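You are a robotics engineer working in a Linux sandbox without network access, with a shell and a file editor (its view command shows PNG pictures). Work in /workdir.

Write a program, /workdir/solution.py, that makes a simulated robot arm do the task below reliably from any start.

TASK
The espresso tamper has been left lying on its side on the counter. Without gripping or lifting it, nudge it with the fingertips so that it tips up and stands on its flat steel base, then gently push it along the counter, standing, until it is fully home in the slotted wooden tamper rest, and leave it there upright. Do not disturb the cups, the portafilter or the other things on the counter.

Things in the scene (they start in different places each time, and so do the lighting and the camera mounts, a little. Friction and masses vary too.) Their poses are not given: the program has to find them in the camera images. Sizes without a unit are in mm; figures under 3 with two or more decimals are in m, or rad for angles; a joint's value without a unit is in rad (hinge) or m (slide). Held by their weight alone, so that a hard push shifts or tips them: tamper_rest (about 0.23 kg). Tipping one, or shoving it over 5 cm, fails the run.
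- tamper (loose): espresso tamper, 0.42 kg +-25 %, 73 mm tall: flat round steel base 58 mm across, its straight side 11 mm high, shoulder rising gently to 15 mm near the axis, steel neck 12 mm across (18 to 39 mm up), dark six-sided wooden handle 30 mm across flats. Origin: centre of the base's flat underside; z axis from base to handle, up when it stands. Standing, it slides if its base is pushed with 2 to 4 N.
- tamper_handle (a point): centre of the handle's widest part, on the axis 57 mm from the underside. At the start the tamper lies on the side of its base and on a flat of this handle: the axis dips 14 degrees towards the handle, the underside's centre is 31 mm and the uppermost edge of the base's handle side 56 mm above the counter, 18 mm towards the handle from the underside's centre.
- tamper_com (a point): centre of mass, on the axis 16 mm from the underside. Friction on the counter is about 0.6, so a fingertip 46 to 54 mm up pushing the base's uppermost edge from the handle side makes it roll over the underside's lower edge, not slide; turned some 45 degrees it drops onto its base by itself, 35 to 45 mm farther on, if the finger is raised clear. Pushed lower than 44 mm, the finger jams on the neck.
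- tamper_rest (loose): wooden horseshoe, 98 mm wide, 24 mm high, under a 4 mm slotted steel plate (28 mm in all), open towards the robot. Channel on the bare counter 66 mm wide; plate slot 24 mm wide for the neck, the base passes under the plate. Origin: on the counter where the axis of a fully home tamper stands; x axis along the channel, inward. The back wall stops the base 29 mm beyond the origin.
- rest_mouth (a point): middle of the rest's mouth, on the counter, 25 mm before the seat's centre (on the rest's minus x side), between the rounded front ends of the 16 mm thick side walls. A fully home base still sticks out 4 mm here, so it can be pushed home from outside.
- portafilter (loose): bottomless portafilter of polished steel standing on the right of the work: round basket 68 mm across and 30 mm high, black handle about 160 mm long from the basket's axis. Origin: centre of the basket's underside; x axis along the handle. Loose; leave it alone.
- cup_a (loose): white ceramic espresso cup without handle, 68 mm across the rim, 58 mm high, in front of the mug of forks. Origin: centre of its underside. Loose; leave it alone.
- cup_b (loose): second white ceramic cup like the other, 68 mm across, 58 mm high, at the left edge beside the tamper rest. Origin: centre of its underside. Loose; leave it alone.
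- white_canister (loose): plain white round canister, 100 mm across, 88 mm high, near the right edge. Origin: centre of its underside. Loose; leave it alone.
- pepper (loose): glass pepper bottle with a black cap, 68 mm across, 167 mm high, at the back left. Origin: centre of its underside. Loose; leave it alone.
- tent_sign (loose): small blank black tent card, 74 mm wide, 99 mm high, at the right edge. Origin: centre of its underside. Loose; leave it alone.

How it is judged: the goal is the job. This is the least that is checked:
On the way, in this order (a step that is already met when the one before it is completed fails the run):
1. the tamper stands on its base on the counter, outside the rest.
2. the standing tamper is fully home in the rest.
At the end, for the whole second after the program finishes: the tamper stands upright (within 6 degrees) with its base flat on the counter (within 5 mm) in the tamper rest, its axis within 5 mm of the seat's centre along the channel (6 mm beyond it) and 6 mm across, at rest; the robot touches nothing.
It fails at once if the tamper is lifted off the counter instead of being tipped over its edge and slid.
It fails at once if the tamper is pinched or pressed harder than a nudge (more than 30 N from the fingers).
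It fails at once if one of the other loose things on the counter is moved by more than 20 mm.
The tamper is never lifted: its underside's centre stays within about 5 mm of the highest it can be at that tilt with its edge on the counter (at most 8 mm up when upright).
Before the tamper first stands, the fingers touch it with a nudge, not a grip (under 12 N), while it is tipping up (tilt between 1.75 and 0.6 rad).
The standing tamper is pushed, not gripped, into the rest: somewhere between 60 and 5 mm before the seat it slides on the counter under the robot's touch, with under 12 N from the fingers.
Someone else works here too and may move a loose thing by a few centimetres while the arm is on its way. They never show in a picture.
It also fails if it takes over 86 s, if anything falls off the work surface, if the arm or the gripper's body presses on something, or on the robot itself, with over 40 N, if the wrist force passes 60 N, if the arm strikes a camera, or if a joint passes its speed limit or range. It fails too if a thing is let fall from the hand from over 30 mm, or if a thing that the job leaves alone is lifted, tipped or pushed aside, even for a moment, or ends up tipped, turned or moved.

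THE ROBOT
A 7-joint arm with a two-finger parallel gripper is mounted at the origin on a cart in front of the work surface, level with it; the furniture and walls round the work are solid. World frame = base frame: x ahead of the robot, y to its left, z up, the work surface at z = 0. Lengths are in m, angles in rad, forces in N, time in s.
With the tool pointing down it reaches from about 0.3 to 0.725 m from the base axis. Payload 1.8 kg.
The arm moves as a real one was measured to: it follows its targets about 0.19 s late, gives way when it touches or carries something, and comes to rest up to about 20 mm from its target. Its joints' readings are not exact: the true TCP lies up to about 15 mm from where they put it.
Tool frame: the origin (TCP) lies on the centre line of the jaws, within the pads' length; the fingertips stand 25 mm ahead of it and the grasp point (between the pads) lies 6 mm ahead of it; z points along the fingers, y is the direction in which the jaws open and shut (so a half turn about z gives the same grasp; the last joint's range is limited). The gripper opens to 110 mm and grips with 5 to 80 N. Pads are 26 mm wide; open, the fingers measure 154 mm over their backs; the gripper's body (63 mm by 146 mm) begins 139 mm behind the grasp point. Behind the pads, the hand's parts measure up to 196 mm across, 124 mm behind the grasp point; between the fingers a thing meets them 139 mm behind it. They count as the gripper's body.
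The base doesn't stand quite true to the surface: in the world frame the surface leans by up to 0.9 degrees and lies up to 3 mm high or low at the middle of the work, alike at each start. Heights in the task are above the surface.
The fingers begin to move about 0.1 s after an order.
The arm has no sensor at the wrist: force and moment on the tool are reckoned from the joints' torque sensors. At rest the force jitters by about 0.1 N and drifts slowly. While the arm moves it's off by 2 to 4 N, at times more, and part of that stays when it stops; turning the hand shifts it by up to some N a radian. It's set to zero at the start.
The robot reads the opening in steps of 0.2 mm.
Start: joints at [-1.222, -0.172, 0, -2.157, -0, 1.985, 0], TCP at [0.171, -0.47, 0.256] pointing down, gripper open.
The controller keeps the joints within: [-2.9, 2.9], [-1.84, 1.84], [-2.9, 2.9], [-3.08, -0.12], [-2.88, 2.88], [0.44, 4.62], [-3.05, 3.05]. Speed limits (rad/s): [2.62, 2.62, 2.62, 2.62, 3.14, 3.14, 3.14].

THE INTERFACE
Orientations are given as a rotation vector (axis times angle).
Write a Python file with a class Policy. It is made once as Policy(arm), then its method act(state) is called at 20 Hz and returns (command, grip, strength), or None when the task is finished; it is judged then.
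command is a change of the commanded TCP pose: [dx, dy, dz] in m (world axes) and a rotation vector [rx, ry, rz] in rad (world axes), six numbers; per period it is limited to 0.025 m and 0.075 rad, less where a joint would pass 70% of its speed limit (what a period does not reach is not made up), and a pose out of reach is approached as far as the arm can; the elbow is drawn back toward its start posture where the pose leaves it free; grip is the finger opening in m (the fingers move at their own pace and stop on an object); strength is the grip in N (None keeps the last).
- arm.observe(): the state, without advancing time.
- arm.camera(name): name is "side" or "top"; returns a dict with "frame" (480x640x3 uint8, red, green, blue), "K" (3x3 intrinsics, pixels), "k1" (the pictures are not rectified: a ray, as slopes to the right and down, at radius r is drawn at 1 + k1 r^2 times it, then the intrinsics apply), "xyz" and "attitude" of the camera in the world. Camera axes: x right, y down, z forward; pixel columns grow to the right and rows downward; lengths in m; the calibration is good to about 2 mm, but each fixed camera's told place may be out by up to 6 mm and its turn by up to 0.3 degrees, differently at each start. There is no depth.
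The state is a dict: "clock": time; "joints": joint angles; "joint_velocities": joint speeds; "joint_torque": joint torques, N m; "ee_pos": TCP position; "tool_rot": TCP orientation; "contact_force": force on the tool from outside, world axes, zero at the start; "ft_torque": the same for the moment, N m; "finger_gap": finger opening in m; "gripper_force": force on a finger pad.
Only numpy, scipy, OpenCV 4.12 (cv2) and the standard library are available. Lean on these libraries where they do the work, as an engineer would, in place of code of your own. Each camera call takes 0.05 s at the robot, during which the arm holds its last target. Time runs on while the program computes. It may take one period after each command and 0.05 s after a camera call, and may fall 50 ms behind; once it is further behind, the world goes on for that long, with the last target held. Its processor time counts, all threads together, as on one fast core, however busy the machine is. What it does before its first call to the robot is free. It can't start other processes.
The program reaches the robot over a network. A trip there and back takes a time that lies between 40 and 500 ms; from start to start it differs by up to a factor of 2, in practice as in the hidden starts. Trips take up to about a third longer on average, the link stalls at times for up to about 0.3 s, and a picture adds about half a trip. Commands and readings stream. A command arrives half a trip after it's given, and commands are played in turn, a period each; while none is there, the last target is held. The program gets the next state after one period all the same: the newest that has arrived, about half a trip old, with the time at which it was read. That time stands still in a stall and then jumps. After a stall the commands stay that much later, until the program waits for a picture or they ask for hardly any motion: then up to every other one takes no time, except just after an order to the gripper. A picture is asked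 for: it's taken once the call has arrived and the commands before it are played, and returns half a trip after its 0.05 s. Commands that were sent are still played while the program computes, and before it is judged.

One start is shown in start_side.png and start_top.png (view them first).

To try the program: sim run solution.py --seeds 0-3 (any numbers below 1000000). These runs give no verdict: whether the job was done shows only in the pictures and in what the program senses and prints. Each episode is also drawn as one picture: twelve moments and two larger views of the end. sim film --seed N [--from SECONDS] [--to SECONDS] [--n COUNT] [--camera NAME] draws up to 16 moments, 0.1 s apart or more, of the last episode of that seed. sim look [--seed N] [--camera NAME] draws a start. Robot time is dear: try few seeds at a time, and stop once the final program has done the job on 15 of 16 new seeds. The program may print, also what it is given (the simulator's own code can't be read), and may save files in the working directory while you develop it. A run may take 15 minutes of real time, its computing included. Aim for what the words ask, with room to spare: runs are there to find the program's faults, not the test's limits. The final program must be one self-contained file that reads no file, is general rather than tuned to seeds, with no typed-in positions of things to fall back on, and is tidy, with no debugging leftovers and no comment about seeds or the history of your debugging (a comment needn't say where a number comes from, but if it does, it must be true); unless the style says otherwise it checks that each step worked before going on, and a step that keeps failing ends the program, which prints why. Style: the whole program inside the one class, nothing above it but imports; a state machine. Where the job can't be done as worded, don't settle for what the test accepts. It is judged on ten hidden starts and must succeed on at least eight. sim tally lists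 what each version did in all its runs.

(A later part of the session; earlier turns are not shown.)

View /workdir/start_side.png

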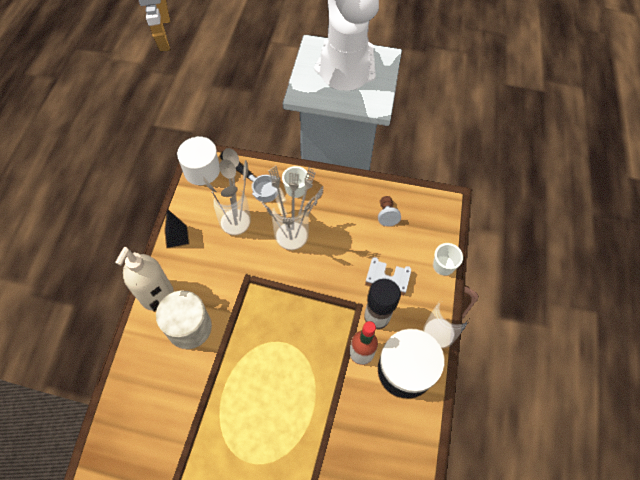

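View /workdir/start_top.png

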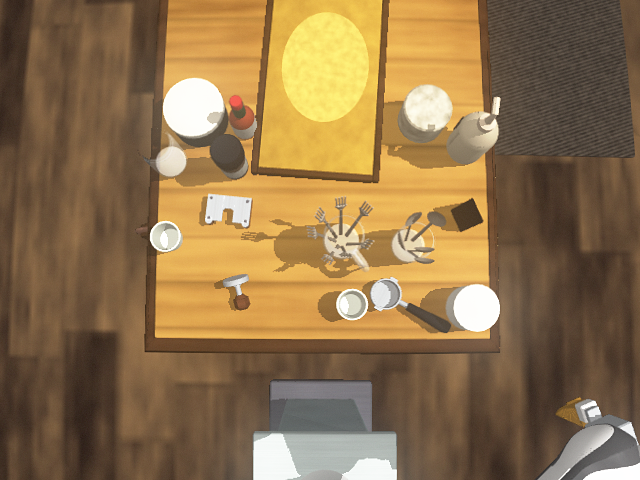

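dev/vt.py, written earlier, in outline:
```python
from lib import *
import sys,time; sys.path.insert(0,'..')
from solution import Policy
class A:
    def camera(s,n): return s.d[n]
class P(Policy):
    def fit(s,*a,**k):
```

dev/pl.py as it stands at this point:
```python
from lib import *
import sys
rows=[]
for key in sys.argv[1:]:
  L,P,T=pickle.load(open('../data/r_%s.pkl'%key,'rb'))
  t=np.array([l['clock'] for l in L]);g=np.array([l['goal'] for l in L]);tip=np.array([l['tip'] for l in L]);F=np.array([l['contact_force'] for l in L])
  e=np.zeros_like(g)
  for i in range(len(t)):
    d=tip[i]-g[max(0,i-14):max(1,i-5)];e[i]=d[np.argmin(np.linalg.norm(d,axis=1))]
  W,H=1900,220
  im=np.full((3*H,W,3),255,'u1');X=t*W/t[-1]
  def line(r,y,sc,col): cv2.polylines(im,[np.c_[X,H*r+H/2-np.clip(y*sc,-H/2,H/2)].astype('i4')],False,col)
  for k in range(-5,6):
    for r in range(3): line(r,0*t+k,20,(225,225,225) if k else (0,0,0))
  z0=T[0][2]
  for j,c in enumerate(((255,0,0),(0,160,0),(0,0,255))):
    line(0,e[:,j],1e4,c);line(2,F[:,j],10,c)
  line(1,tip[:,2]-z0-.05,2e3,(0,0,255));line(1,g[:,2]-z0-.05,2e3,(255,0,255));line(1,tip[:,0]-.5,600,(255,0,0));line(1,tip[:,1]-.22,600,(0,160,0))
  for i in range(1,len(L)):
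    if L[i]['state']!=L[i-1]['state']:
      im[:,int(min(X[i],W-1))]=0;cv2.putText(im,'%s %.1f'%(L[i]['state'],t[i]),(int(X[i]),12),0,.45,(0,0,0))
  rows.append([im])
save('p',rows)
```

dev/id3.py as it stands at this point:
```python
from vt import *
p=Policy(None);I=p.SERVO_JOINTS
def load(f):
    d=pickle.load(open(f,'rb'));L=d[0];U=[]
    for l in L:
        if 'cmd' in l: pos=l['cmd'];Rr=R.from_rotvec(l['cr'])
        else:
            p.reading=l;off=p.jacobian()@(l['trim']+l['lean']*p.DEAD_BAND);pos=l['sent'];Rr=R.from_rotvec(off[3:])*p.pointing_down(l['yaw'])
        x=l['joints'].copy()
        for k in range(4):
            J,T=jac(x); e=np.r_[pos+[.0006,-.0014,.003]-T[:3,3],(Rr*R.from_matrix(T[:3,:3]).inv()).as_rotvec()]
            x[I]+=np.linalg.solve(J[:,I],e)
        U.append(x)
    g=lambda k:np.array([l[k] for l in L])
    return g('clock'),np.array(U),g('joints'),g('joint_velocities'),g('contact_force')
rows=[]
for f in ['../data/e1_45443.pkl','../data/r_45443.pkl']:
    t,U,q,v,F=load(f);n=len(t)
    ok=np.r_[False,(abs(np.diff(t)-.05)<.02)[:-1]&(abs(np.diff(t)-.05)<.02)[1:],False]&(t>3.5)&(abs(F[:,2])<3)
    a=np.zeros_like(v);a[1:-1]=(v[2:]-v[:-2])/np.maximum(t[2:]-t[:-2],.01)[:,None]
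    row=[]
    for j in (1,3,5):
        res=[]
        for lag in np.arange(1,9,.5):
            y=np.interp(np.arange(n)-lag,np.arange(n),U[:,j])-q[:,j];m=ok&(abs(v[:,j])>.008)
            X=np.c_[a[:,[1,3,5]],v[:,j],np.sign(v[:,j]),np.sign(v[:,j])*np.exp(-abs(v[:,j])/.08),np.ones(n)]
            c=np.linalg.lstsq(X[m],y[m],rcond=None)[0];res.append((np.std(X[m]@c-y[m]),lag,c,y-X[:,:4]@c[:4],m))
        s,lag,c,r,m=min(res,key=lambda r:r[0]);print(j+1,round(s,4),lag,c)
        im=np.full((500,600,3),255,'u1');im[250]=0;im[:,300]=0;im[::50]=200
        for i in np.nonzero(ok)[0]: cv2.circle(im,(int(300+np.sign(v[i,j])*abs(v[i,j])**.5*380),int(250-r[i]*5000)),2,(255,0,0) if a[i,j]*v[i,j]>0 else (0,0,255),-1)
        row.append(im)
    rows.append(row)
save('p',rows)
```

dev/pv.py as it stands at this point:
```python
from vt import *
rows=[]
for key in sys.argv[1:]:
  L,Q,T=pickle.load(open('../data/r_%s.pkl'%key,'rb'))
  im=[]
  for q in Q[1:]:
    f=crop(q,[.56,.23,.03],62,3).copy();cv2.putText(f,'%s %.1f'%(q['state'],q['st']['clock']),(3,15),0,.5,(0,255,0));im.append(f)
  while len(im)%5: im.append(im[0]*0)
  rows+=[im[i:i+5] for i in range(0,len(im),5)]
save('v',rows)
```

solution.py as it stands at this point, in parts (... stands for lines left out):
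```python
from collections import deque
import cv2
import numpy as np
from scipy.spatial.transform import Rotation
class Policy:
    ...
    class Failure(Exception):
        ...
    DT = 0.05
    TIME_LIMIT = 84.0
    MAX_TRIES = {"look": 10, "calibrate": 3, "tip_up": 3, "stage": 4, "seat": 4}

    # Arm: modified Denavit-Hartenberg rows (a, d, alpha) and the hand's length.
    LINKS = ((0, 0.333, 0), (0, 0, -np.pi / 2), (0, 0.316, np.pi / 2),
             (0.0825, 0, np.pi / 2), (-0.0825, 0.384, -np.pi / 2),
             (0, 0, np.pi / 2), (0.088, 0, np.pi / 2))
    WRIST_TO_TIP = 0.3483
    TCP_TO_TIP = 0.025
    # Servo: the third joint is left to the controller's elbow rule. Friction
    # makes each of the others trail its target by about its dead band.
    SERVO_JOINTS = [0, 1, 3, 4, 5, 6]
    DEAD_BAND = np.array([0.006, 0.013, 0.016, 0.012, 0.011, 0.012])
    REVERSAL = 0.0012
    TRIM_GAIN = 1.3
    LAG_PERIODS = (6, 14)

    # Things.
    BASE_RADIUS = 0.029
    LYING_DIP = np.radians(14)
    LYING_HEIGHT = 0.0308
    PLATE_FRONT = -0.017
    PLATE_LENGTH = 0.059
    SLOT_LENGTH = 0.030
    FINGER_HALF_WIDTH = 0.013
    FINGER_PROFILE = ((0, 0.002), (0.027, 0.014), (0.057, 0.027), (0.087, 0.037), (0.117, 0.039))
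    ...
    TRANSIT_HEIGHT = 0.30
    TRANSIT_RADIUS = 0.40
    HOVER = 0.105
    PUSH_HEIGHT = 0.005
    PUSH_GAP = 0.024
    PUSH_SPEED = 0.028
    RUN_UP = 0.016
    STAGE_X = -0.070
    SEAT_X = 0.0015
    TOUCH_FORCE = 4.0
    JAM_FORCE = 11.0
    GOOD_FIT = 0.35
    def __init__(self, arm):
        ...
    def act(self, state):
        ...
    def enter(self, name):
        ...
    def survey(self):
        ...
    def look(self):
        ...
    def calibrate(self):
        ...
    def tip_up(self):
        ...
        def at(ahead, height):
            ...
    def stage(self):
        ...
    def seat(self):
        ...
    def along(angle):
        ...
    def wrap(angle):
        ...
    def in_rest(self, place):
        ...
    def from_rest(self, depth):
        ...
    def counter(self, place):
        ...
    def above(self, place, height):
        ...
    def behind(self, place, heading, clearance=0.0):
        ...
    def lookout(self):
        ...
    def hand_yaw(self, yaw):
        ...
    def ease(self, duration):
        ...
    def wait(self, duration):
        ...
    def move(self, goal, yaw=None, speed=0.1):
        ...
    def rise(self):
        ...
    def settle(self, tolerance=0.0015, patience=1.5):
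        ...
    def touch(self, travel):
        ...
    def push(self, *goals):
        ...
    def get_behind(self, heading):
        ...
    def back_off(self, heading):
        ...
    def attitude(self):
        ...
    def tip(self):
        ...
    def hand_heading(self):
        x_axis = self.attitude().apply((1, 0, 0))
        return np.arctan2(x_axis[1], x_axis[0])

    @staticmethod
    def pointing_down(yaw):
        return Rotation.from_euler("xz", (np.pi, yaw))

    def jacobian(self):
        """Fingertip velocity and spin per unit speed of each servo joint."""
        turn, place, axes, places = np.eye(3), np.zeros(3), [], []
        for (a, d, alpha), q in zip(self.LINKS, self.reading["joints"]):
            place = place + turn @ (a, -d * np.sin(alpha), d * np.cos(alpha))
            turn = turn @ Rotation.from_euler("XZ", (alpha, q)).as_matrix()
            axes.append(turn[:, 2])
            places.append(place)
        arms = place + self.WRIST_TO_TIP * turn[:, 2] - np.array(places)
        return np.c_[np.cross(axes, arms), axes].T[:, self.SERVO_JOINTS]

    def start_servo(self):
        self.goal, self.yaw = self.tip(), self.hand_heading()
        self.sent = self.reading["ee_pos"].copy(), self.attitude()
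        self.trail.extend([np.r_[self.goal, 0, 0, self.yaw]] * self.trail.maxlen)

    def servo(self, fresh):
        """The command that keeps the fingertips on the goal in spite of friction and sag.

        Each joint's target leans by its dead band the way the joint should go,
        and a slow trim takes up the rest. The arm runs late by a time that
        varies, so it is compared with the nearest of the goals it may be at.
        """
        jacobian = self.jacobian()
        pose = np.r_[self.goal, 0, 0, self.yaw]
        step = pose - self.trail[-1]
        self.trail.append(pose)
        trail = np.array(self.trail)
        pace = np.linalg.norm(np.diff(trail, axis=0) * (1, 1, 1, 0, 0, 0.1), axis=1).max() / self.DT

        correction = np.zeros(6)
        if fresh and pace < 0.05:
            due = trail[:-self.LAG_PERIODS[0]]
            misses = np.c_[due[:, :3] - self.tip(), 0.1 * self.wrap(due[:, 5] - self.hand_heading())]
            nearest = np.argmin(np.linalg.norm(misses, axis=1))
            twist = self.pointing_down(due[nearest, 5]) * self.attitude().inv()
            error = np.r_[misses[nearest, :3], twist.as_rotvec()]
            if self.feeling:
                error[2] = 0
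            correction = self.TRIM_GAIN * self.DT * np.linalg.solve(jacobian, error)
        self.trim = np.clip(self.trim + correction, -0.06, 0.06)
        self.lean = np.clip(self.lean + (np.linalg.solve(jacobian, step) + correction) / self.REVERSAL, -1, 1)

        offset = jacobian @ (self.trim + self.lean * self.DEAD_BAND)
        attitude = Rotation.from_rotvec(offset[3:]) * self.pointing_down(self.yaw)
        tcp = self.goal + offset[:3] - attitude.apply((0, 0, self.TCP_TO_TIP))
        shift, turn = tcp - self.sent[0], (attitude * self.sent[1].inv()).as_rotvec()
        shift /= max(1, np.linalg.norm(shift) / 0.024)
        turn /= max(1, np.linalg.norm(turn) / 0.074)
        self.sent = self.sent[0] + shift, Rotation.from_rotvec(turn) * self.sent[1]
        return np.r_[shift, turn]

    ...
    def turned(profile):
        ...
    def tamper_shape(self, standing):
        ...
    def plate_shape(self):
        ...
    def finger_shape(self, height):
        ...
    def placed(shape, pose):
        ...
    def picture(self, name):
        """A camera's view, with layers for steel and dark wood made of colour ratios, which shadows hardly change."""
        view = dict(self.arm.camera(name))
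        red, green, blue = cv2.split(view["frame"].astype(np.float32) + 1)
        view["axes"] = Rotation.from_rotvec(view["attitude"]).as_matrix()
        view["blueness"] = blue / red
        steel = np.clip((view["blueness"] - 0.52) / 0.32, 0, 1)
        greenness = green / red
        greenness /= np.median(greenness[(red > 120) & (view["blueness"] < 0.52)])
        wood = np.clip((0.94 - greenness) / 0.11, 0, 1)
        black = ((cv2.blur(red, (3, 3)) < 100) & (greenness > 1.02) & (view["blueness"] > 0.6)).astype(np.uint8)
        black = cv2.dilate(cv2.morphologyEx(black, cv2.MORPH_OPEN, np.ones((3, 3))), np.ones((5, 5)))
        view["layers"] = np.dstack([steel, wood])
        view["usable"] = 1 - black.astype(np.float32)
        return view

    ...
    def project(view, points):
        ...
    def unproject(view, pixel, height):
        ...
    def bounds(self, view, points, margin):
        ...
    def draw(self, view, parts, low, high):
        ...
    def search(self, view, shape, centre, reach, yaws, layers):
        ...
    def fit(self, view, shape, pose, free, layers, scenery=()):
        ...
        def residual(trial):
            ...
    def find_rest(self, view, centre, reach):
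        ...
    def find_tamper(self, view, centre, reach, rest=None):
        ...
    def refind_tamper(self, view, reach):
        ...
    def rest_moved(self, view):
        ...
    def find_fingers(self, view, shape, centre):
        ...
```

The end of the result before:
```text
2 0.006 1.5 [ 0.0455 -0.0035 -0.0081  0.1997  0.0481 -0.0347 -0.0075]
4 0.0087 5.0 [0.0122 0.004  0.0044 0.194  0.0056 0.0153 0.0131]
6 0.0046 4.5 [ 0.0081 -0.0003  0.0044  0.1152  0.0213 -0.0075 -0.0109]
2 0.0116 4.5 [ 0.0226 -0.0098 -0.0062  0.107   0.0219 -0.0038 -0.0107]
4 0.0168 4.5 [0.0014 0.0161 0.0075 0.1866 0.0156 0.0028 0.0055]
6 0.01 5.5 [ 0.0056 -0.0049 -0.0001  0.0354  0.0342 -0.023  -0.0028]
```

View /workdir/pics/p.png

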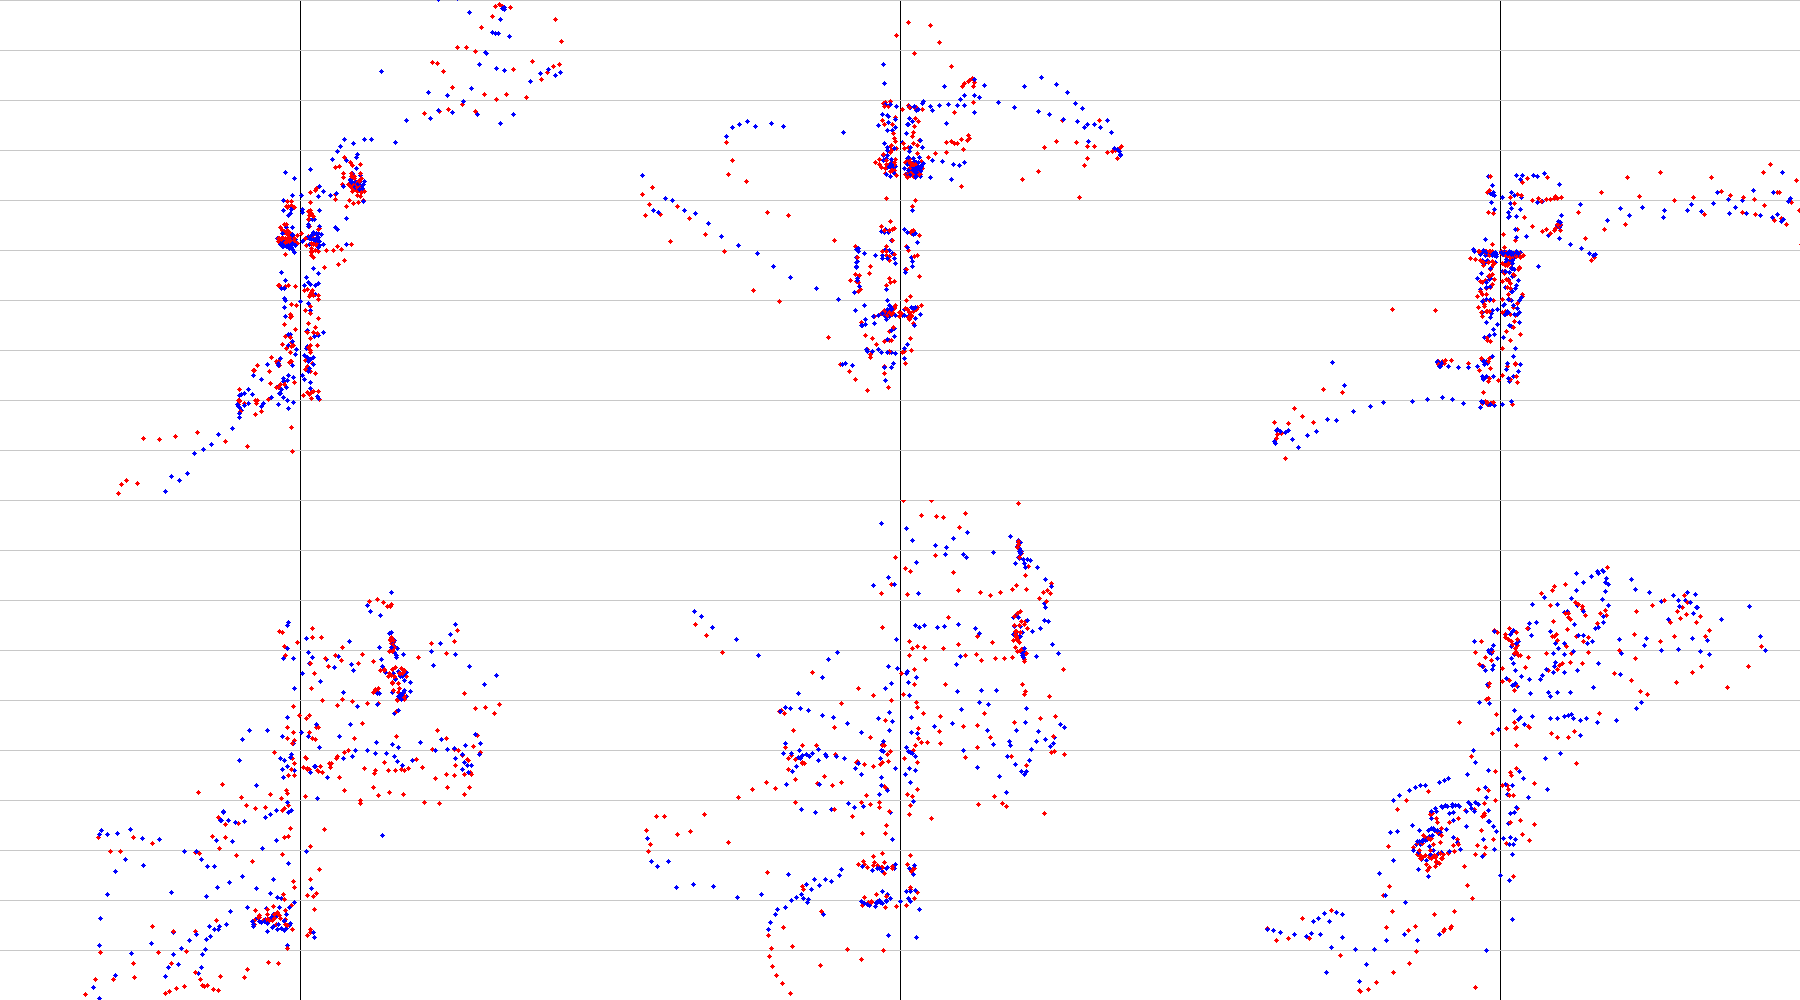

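```bash
cd /workdir/dev; sed -n '1,/return g/p' id3.py > id4.py; cat >> id4.py <<'E'
from scipy.optimize import least_squares
def jf(q,L):
    T,Ts=fk(q,L,True)
    return np.array([np.r_[np.cross(t[:3,2],T[:3,3]-t[:3,3]),t[:3,2]] for t in Ts]).T
Kq=np.array([40,30,50,25,35,25,10.]);Dq=np.array([4,6,5,5,3,2,1.])
DD=[load(f) for f in ['../data/e1_45443.pkl','../data/r_45443.pkl']]
def ev(d,L,kx,kr,lag,plot=False):
    t,U,q,v,F=d;n=len(t)
    ok=np.r_[False,(abs(np.diff(t)-.05)<.02)[:-1]&(abs(np.diff(t)-.05)<.02)[1:],False]&(t>3.5)&(abs(F[:,2])<3)&(t<(23 if len(t)>790 else 22))&(abs(v[:,2])<.3)
    a=np.zeros_like(v);a[1:-1]=(v[2:]-v[:-2])/np.maximum(t[2:]-t[:-2],.01)[:,None]
    J=JJ[id(d),L];Y=np.array([np.interp(np.arange(n)-lag,np.arange(n),U[:,j]) for j in range(7)]).T-q
    K=np.einsum('nki,k,nkj->nij',J,[kx]*3+[kr]*3,J)+np.diag(Kq)
    tau=np.einsum('nij,nj->ni',K,Y);out=0;row=[]
    for j in (1,3,5):
        m=ok&(abs(v[:,j])>.008)
        X=np.c_[a[:,[1,3,5]],v[:,[1,3,5]],np.sign(v[:,j]),np.ones(n)]
        c=np.linalg.lstsq(X[m],tau[m,j],rcond=None)[0];s=np.std(X[m]@c-tau[m,j]);out+=s/abs(c[6])
        if plot:
            print(j+1,s,c);r=tau[:,j]-X[:,:6]@c[:6]
            im=np.full((500,600,3),255,'u1');im[250]=0;im[:,300]=0;im[::50]=200
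            for i in np.nonzero(ok)[0]: cv2.circle(im,(int(300+np.sign(v[i,j])*abs(v[i,j])**.5*380),int(250-r[i]*100)),2,(255,0,0) if a[i,j]*v[i,j]>0 else (0,0,255),-1)
            row.append(im)
    return row if plot else out
JJ={(id(d),L):np.array([jf(x,L) for x in d[2]]) for d in DD for L in (.107,.3233)}
for d in DD:
    r=sorted((round(ev(d,L,kx,kr,lag),3),L,kx,kr,lag) for L in(.107,.3233) for kx in(0,100,200,400,750,1200) for kr in(0,15,40) for lag in(2,3,4,5))
    print(r[:6]);rows.append(ev(d,*r[0][1:],True))
save('p',rows)
E
sed -i 's/^DD=/rows=[]\nDD=/' id4.py; python3 id4.py
```

View /workdir/pics/p.png

```text
[(np.float64(0.562), 0.107, 100, 0, 5), (np.float64(0.586), 0.107, 100, 0, 4), (np.float64(0.59), 0.3233, 100, 0, 4), (np.float64(0.59), 0.3233, 100, 0, 5), (np.float64(0.6), 0.107, 200, 0, 5), (np.float64(0.612), 0.107, 0, 0, 4)]
2 0.10218669786044125 [ 0.7331 -0.2734 -0.1325  4.6957  3.2224  1.8999  0.6141 -0.4906]
4 0.10044264844825464 [ 0.0627  0.1474 -0.0362 -0.4062  5.6646  0.4806  0.5635  0.5481]
6 0.09642639250356183 [ 0.2524 -0.1501 -0.0661 -0.0127  0.0323  2.2966  0.4436 -0.2265]
[(np.float64(1.0), 0.107, 200, 0, 5), (np.float64(1.039), 0.107, 400, 0, 5), (np.float64(1.068), 0.107, 200, 0, 4), (np.float64(1.068), 0.107, 400, 15, 5), (np.float64(1.07), 0.107, 100, 0, 5), (np.float64(1.083), 0.107, 200, 15, 5)]
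2 0.2952735856164761 [ 0.951  -0.2922 -0.001   8.1926 -2.3938  0.1094  0.8293 -1.0844]
4 0.16381204735880736 [-0.4726  0.3796  0.1399 -0.4511  6.392  -0.6199  0.6631  0.6046]
6 0.14658584742750766 [ 0.0343  0.148   0.0706 -0.681   0.581   2.3566  0.3689  0.0728]
```

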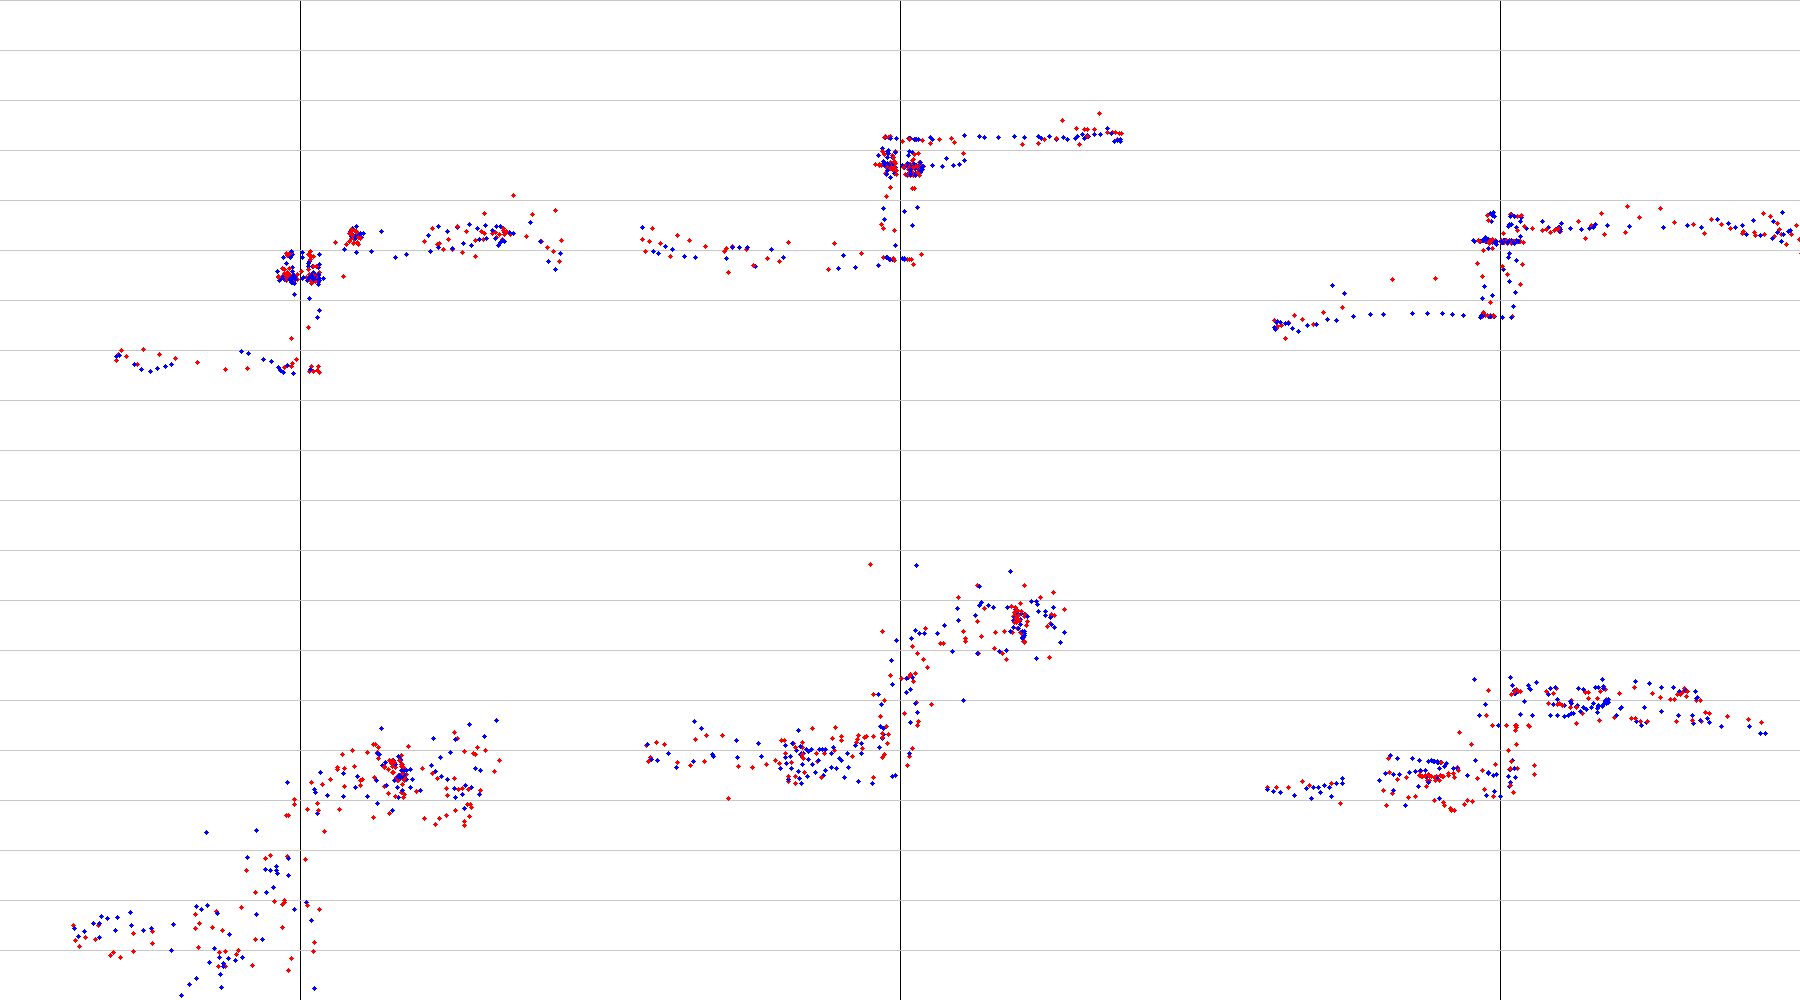

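```bash
cd /workdir/dev; sed -i '/^for d in DD:/,$d' id4.py; cat >> id4.py <<'E'
def model(x,lags,show=False):
    kx,kr,dx=x[:3];out=[]
    A=[];B=[]
    for di,(d,lag) in enumerate(zip(DD,lags)):
        t,U,q,v,F=d;n=len(t)
        ok=np.r_[False,(abs(np.diff(t)-.05)<.02)[:-1]&(abs(np.diff(t)-.05)<.02)[1:],False]&(t>3.5)&(abs(F[:,2])<2.5)&(((t<23)|(t>26.7)&(t<30)|(t>37)) if di==0 else t<22)&(abs(v[:,2])<.3)
        a=np.zeros_like(v);a[1:-1]=(v[2:]-v[:-2])/np.maximum(t[2:]-t[:-2],.01)[:,None]
        J=JJ[id(d),.107];Y=np.array([np.interp(np.arange(n)-lag,np.arange(n),U[:,j]) for j in range(7)]).T-q
        K=np.einsum('nki,k,nkj->nij',J,[kx]*3+[kr]*3,J)+np.diag(Kq)
        tau=np.einsum('nij,nj->ni',K,Y)-np.einsum('nki,nkj,nj->ni',J[:,:3],J[:,:3],v)*dx
        A.append((tau,ok,a,v))
    tau,ok,a,v=[np.concatenate(z) for z in zip(*A)]
    for j,cp in ((1,[1,3,5]),(3,[1,3,5]),(5,[1,3,5]),(4,[4]),(6,[6])):
        m=ok&(abs(v[:,j])>.008)&((abs(v[:,2])<.03)|(j%2==1));X=np.c_[a[:,cp],v[:,j],np.sign(v[:,j]),np.ones(len(v))]
        c=np.linalg.lstsq(X[m],tau[m,j],rcond=None)[0];r=(X[m]@c-tau[m,j])/abs(c[-2])
        if j%2:out.append(r)
        if show:print(j+1,r.std(),c)
    return np.concatenate(out)
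s=least_squares(lambda x:model(x,x[3:]),[200,5,20,3.3,3.3],x_scale=[100,5,10,1,1],loss='soft_l1',f_scale=.2);print(s.x);model(s.x,s.x[3:],True)
J=jf(DD[0][2][500],.107);K=J.T@np.diag([s.x[0]]*3+[s.x[1]]*3)@J+np.diag(Kq);Jt=jf(DD[0][2][500],.3483);print(Jt[:3]@np.linalg.inv(K)@Jt[:3].T*1e3)
E
python3 id4.py
```

```text
[278.9128   3.4457  16.9044   5.1101   4.7128]
2 0.3440193623634127 [ 1.3099 -0.5518 -0.0393  6.8799  0.9611 -1.2786]
4 0.316986224937004 [-0.6431  0.6747  0.1951  5.2073  0.7696  0.9327]
6 0.3824980304631763 [0.0582 0.1539 0.0365 2.0853 0.4434 0.0832]
5 0.5731687903866969 [0.1789 6.4062 0.4494 0.2577]
7 0.8618537851051093 [ 0.0015  1.496   0.1634 -0.1213]
[[4.9613 0.5356 1.6038]
 [0.5356 4.0509 0.639 ]
 [1.6038 0.639  2.5791]]
```

```bash
cd /workdir; python3 - <<'E'
s=open('solution.py').read()
def rep(a,b):
    global s
    assert s.count(a)==1,a
    s=s.replace(a,b)
rep('''    # Servo: the third joint is left to the controller's elbow rule. Friction
    # makes each of the others trail its target by about its dead band.
    SERVO_JOINTS = [0, 1, 3, 4, 5, 6]
    DEAD_BAND = np.array([0.006, 0.013, 0.016, 0.012, 0.011, 0.012])
    REVERSAL = 0.0012
''','''    WRIST_TO_FLANGE = 0.107
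    # Servo: the third joint is left to the controller's elbow rule. The others are
    # modelled with dry friction, held by springs at the joints and at the flange.
    SERVO_JOINTS = [0, 1, 3, 4, 5, 6]
    FRICTION = np.array([0.55, 0.72, 0.60, 0.36, 0.34, 0.14])
    JOINT_STIFFNESS = np.diag([40, 30, 25, 35, 25, 10])
    FLANGE_STIFFNESS = np.diag([280, 280, 280, 3.5, 3.5, 3.5])
    REVERSAL = 0.0015
''')
rep('''    def jacobian(self):
        """Fingertip velocity and spin per unit speed of each servo joint."""''','''    def jacobians(self):
        """Velocity and spin per unit speed of each servo joint, at the fingertips and at the flange."""''')
rep('''        arms = place + self.WRIST_TO_TIP * turn[:, 2] - np.array(places)
        return np.c_[np.cross(axes, arms), axes].T[:, self.SERVO_JOINTS]
''','''        return [np.c_[np.cross(axes, place + length * turn[:, 2] - places), axes].T[:, self.SERVO_JOINTS]
                for length in (self.WRIST_TO_TIP, self.WRIST_TO_FLANGE)]
''')
rep("jacobian = self.jacobian()","jacobian, flange = self.jacobians()")
rep("Each joint's target leans by its dead band the way the joint should go,\n        and a slow trim","The target leans so that the springs cancel each joint's friction the way\n        it should go, and a slow trim")
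rep('''        offset = jacobian @ (self.trim + self.lean * self.DEAD_BAND)
''','''        stiffness = self.JOINT_STIFFNESS + flange.T @ self.FLANGE_STIFFNESS @ flange
        offset = jacobian @ (self.trim + np.linalg.solve(stiffness, self.lean * self.FRICTION))
''')
rep('''                error[2] = 0
''','''                error[2] = 0
            error /= max(1, np.linalg.norm(error[:3]) / 0.005)
''')
i=s.index('        view["blueness"] = blue / red');j=s.index('        black = cv2.dilate')
s=s[:i]+'''        greenness, blueness = green / red, blue / red
        view["blueness"] = blueness
        steel = np.clip((blueness - 0.54) / 0.30, 0, 1)
        # Blends of counter and steel lie on a line in the two ratios; dark wood is redder than that.
        counter = (red > 120) & (blueness < 0.52)
        counter_green, counter_blue = np.median(greenness[counter]), np.median(blueness[counter])
        blend = counter_green + (blueness - counter_blue) * (1 - counter_green) / (1.02 - counter_blue)
        wood = np.clip((blend - greenness - 0.035) / 0.08, 0, 1) * (1 - steel)
        black = ((cv2.blur(red, (3, 3)) < 90) & (greenness > counter_green) & (blueness > 0.6)).astype(np.uint8)
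'''+s[j:]
open('solution.py','w').write(s)
E
cd dev; cat > pv2.py <<'E'
from vt import *
rows=[]
for key in sys.argv[1:]:
  L,Q,T=pickle.load(open('../data/r_%s.pkl'%key,'rb'))
  im=[]
  for q in Q[1:]:
    a=A();a.d={'x':q};p=Policy(a);v=p.picture('x')
    f=(np.dstack([v['layers'][...,1],v['layers'][...,0],1-v['usable']])*255).astype('u1')
    f=crop(dict(q,frame=f),[.56,.23,.03],62,3).copy();im.append(f)
  while len(im)%5: im.append(im[0]*0)
  rows+=[im[i:i+5] for i in range(0,len(im),5)]
save('v',rows)
E
python3 pv2.py 45443; python3 vt.py; cd ..; cat solution.py dev/tail.py > dev/over.py; echo "Policy.SEAT_X=0.011" >> dev/over.py; sim run dev/over.py --seeds 1-2
```

View /workdir/pics/v.png

```text
[0.6233 0.1774 0.1071] [0.4877 0.2177 0.2484] False [ 5.0084 -8.1679] [ 5.5088 -8.4327] [ 0.17   -0.0657 -0.0064] [0.01, 0.04, 0.47, 0.52, 0.02, 0.01, 0.07] 0.11
[ 0.6327  0.1956 -0.2023] [ 0.485   0.2623 -0.8007] False [4.3909 2.6504] [3.4068 2.8206] [ 0.3291 -0.2115  0.0066] [0.02, 0.06, 0.54, 0.51, 0.02, 0.02, 0.07] 0.1
[ 0.643   0.1918 -0.2447] [0.4951 0.2809 0.4087] False [-7.5884  2.5182] [-7.2403  2.9697] [0.1336 0.1239 0.0029] [0.02, 0.04, 0.6, 0.56, 0.02, 0.02, 0.09] 0.1
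[0.6477 0.2324 0.1587] [ 0.4906  0.2025 -0.2829] False [3.2759 4.9006] [3.1005 3.9585] [ 0.1427 -0.0184 -0.0053] [0.02, 0.04, 0.53, 0.5, 0.02, 0.02, 0.05] 0.1
[ 0.6432  0.2336 -0.1095] [ 0.4527  0.2217 -0.8297] False [-1.7498 -0.0266] [-1.4974  0.2725] [ 0.0414 -0.1515  0.0065] [0.02, 0.1, 0.85, 0.54, 0.02, 0.02, 0.12] 0.1
[0.63   0.2218 0.0376] [0.459  0.2832 0.3141] False [ 2.7563 -4.6415] [ 3.983  -3.6258] [0.1223 0.1548 0.01  ] [0.01, 0.06, 0.53, 0.54, 0.02, 0.01, 0.06] 0.1
[ 0.639   0.2215 -0.1697] [ 0.4735  0.2061 -0.7211] False [-2.9058  0.9366] [-2.8417  0.6332] [-0.0086 -0.3325 -0.0173] [0.02, 0.04, 0.54, 0.52, 0.03, 0.1, 0.08] 0.1
[ 0.6243  0.2448 -0.1122] [0.4977 0.2003 0.4162] False [5.3922 8.1522] [4.6507 7.4263] [ 0.2007 -0.0288 -0.0042] [0.01, 0.1, 0.51, 0.59, 0.02, 0.01, 0.08] 0.11
[ 0.0108 -0.0074] [0.29]
[ 0.0105 -0.0064] [0.28]
[ 0.0112 -0.0079] [0.32]
seed 1: ran (41.15 s, 0.32 s of it while the program computed)
  peaks (forces smoothed over 0.04 s; joint_speed as a share of its limit): {'wrist_N': 5.9, 'joint_speed': 0.42}
  printed:
    3.2 -> look T [487.7 217.7 248.4] False R [623.3 177.4 107.1] in [-130.6   54.5] bias None [0.01, 0.04, 0.47, 0.52]
    4.1 -> calibrate T [492.7 209.5 247.5] False R [628.3 169.2 106.8] in [-130.6   54.5] bias None [0.01, 0.05, 0.92, 0.52, 0.02]
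    9.6 -> tip_up T [492.7 209.5 247.5] False R [628.3 169.2 106.8] in [-130.6   54.5] bias [ 2.6 -2.2] [0.29]
    19.4 -> look T [526.6 218.  247.5] False R [628.3 169.2 106.8] in [-95.9  59.4] bias [ 2.6 -2.2] [0.02]
    20.7 -> stage T [525.  220.5   0. ] True R [626.8 169.1 106.3] in [-95.8  61.9] bias [ 2.6 -2.2] [0.01, 1.0, 0.11, 0.11, 0.03]
    31.8 -> seat T [561.4 162.1   0. ] True R [626.8 169.1 106.3] in [-65.8  -0. ] bias [ 2.6 -2.2] [0.03]
    37.3 -> look T [626.8 169.1   0. ] True R [626.8 169.1 106.3] in [0. 0.] bias [ 9.  -2.6] [0.04, 0.08]
    The tamper stands in its rest, +1.4 mm along and +0.9 mm across from the seat's centre.
    39.2 -> done T [630.5 179.2   0. ] True R [629.3 178.1 115.5] in [1.4 0.9] bias [ 9.  -2.6] [0.14, 0.4, 0.12, 0.12]
    touches [[555.3, 188.4, 2.5], [496.1, 267.5, 2.7]]
    key 45423
seed 2: ran (40.22 s, 0.3 s of it while the program computed)
  peaks (forces smoothed over 0.04 s; joint_speed as a share of its limit): {'wrist_N': 9.36, 'joint_speed': 0.33}; upsets: ['tamper was moved 19 mm at 4.0 s']
  printed:
    3.3 -> look T [ 485.   262.3 -800.7] False R [ 632.7  195.6 -202.3] in [-158.    35.7] bias None [0.02, 0.06, 0.54, 0.51]
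    4.2 -> calibrate T [ 506.   256.  -807.5] False R [ 636.7  198.6 -202.5] in [-139.6   30. ] bias None [0.02, 0.06, 0.95, 0.53, 0.02]
    10.3 -> tip_up T [ 506.   256.  -807.5] False R [ 636.7  198.6 -202.5] in [-139.6   30. ] bias [-5.1 -8.3] [0.28]
    19.6 -> look T [ 530.2  230.7 -807.5] False R [ 636.7  198.6 -202.5] in [-110.8   10.1] bias [-5.1 -8.3] [0.02]
    20.9 -> stage T [529.4 230.2   0. ] True R [ 635.2  198.2 -203.3] in [-110.1   10. ] bias [-5.1 -8.3] [0.02, 1.0, 0.11, 0.11, 0.04]
    30.6 -> seat T [566.7 212.3   0. ] True R [ 635.2  198.2 -203.3] in [-70.  -0.] bias [-5.1 -8.3] [0.04]
    36.4 -> look T [635.2 198.2   0. ] True R [ 635.2  198.2 -203.3] in [0. 0.] bias [ 0.3 -8.6] [0.04, 0.08]
    The tamper stands in its rest, +0.7 mm along and +0.7 mm across from the seat's centre.
    38.3 -> done T [640.6 194.8   0. ] True R [ 639.8  194.3 -205.8] in [0.7 0.7] bias [ 0.3 -8.6] [0.14, 0.43, 0.11, 0.1]
    touches [[565.3, 229.3, 3.1], [474.1, 244.6, 2.2]]
    key 44035
seed 1 drawn, picture: /workdir/pics/film_12_1.png
seed 2 drawn, picture: /workdir/pics/film_12_2.png
2 run
```

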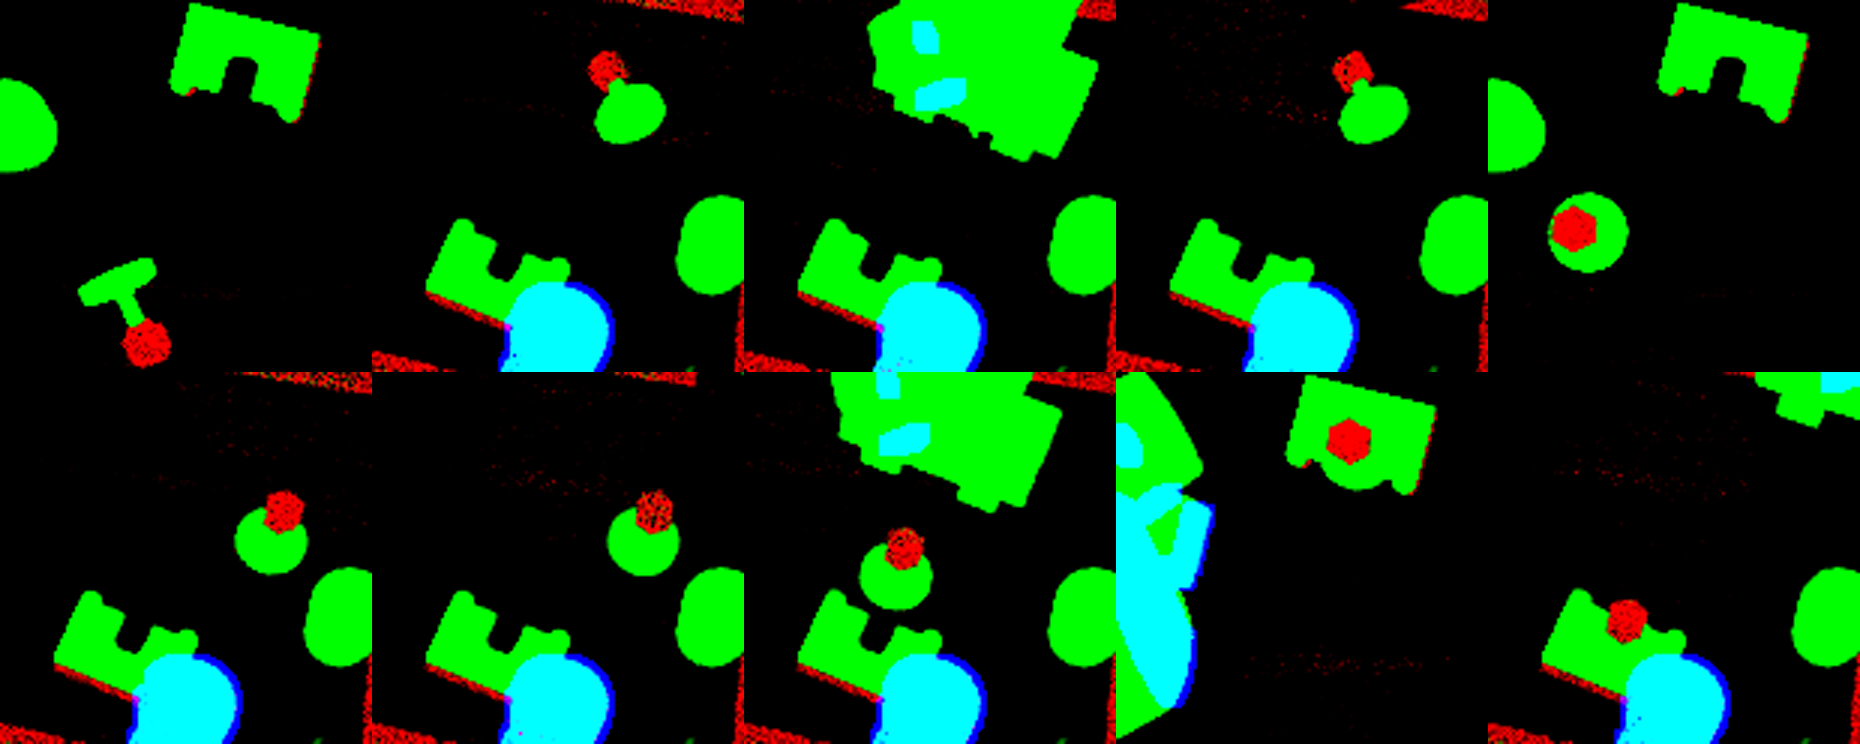

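```bash
cd /workdir/dev; python3 pl.py 45423 44035
```

View /workdir/pics/p.png

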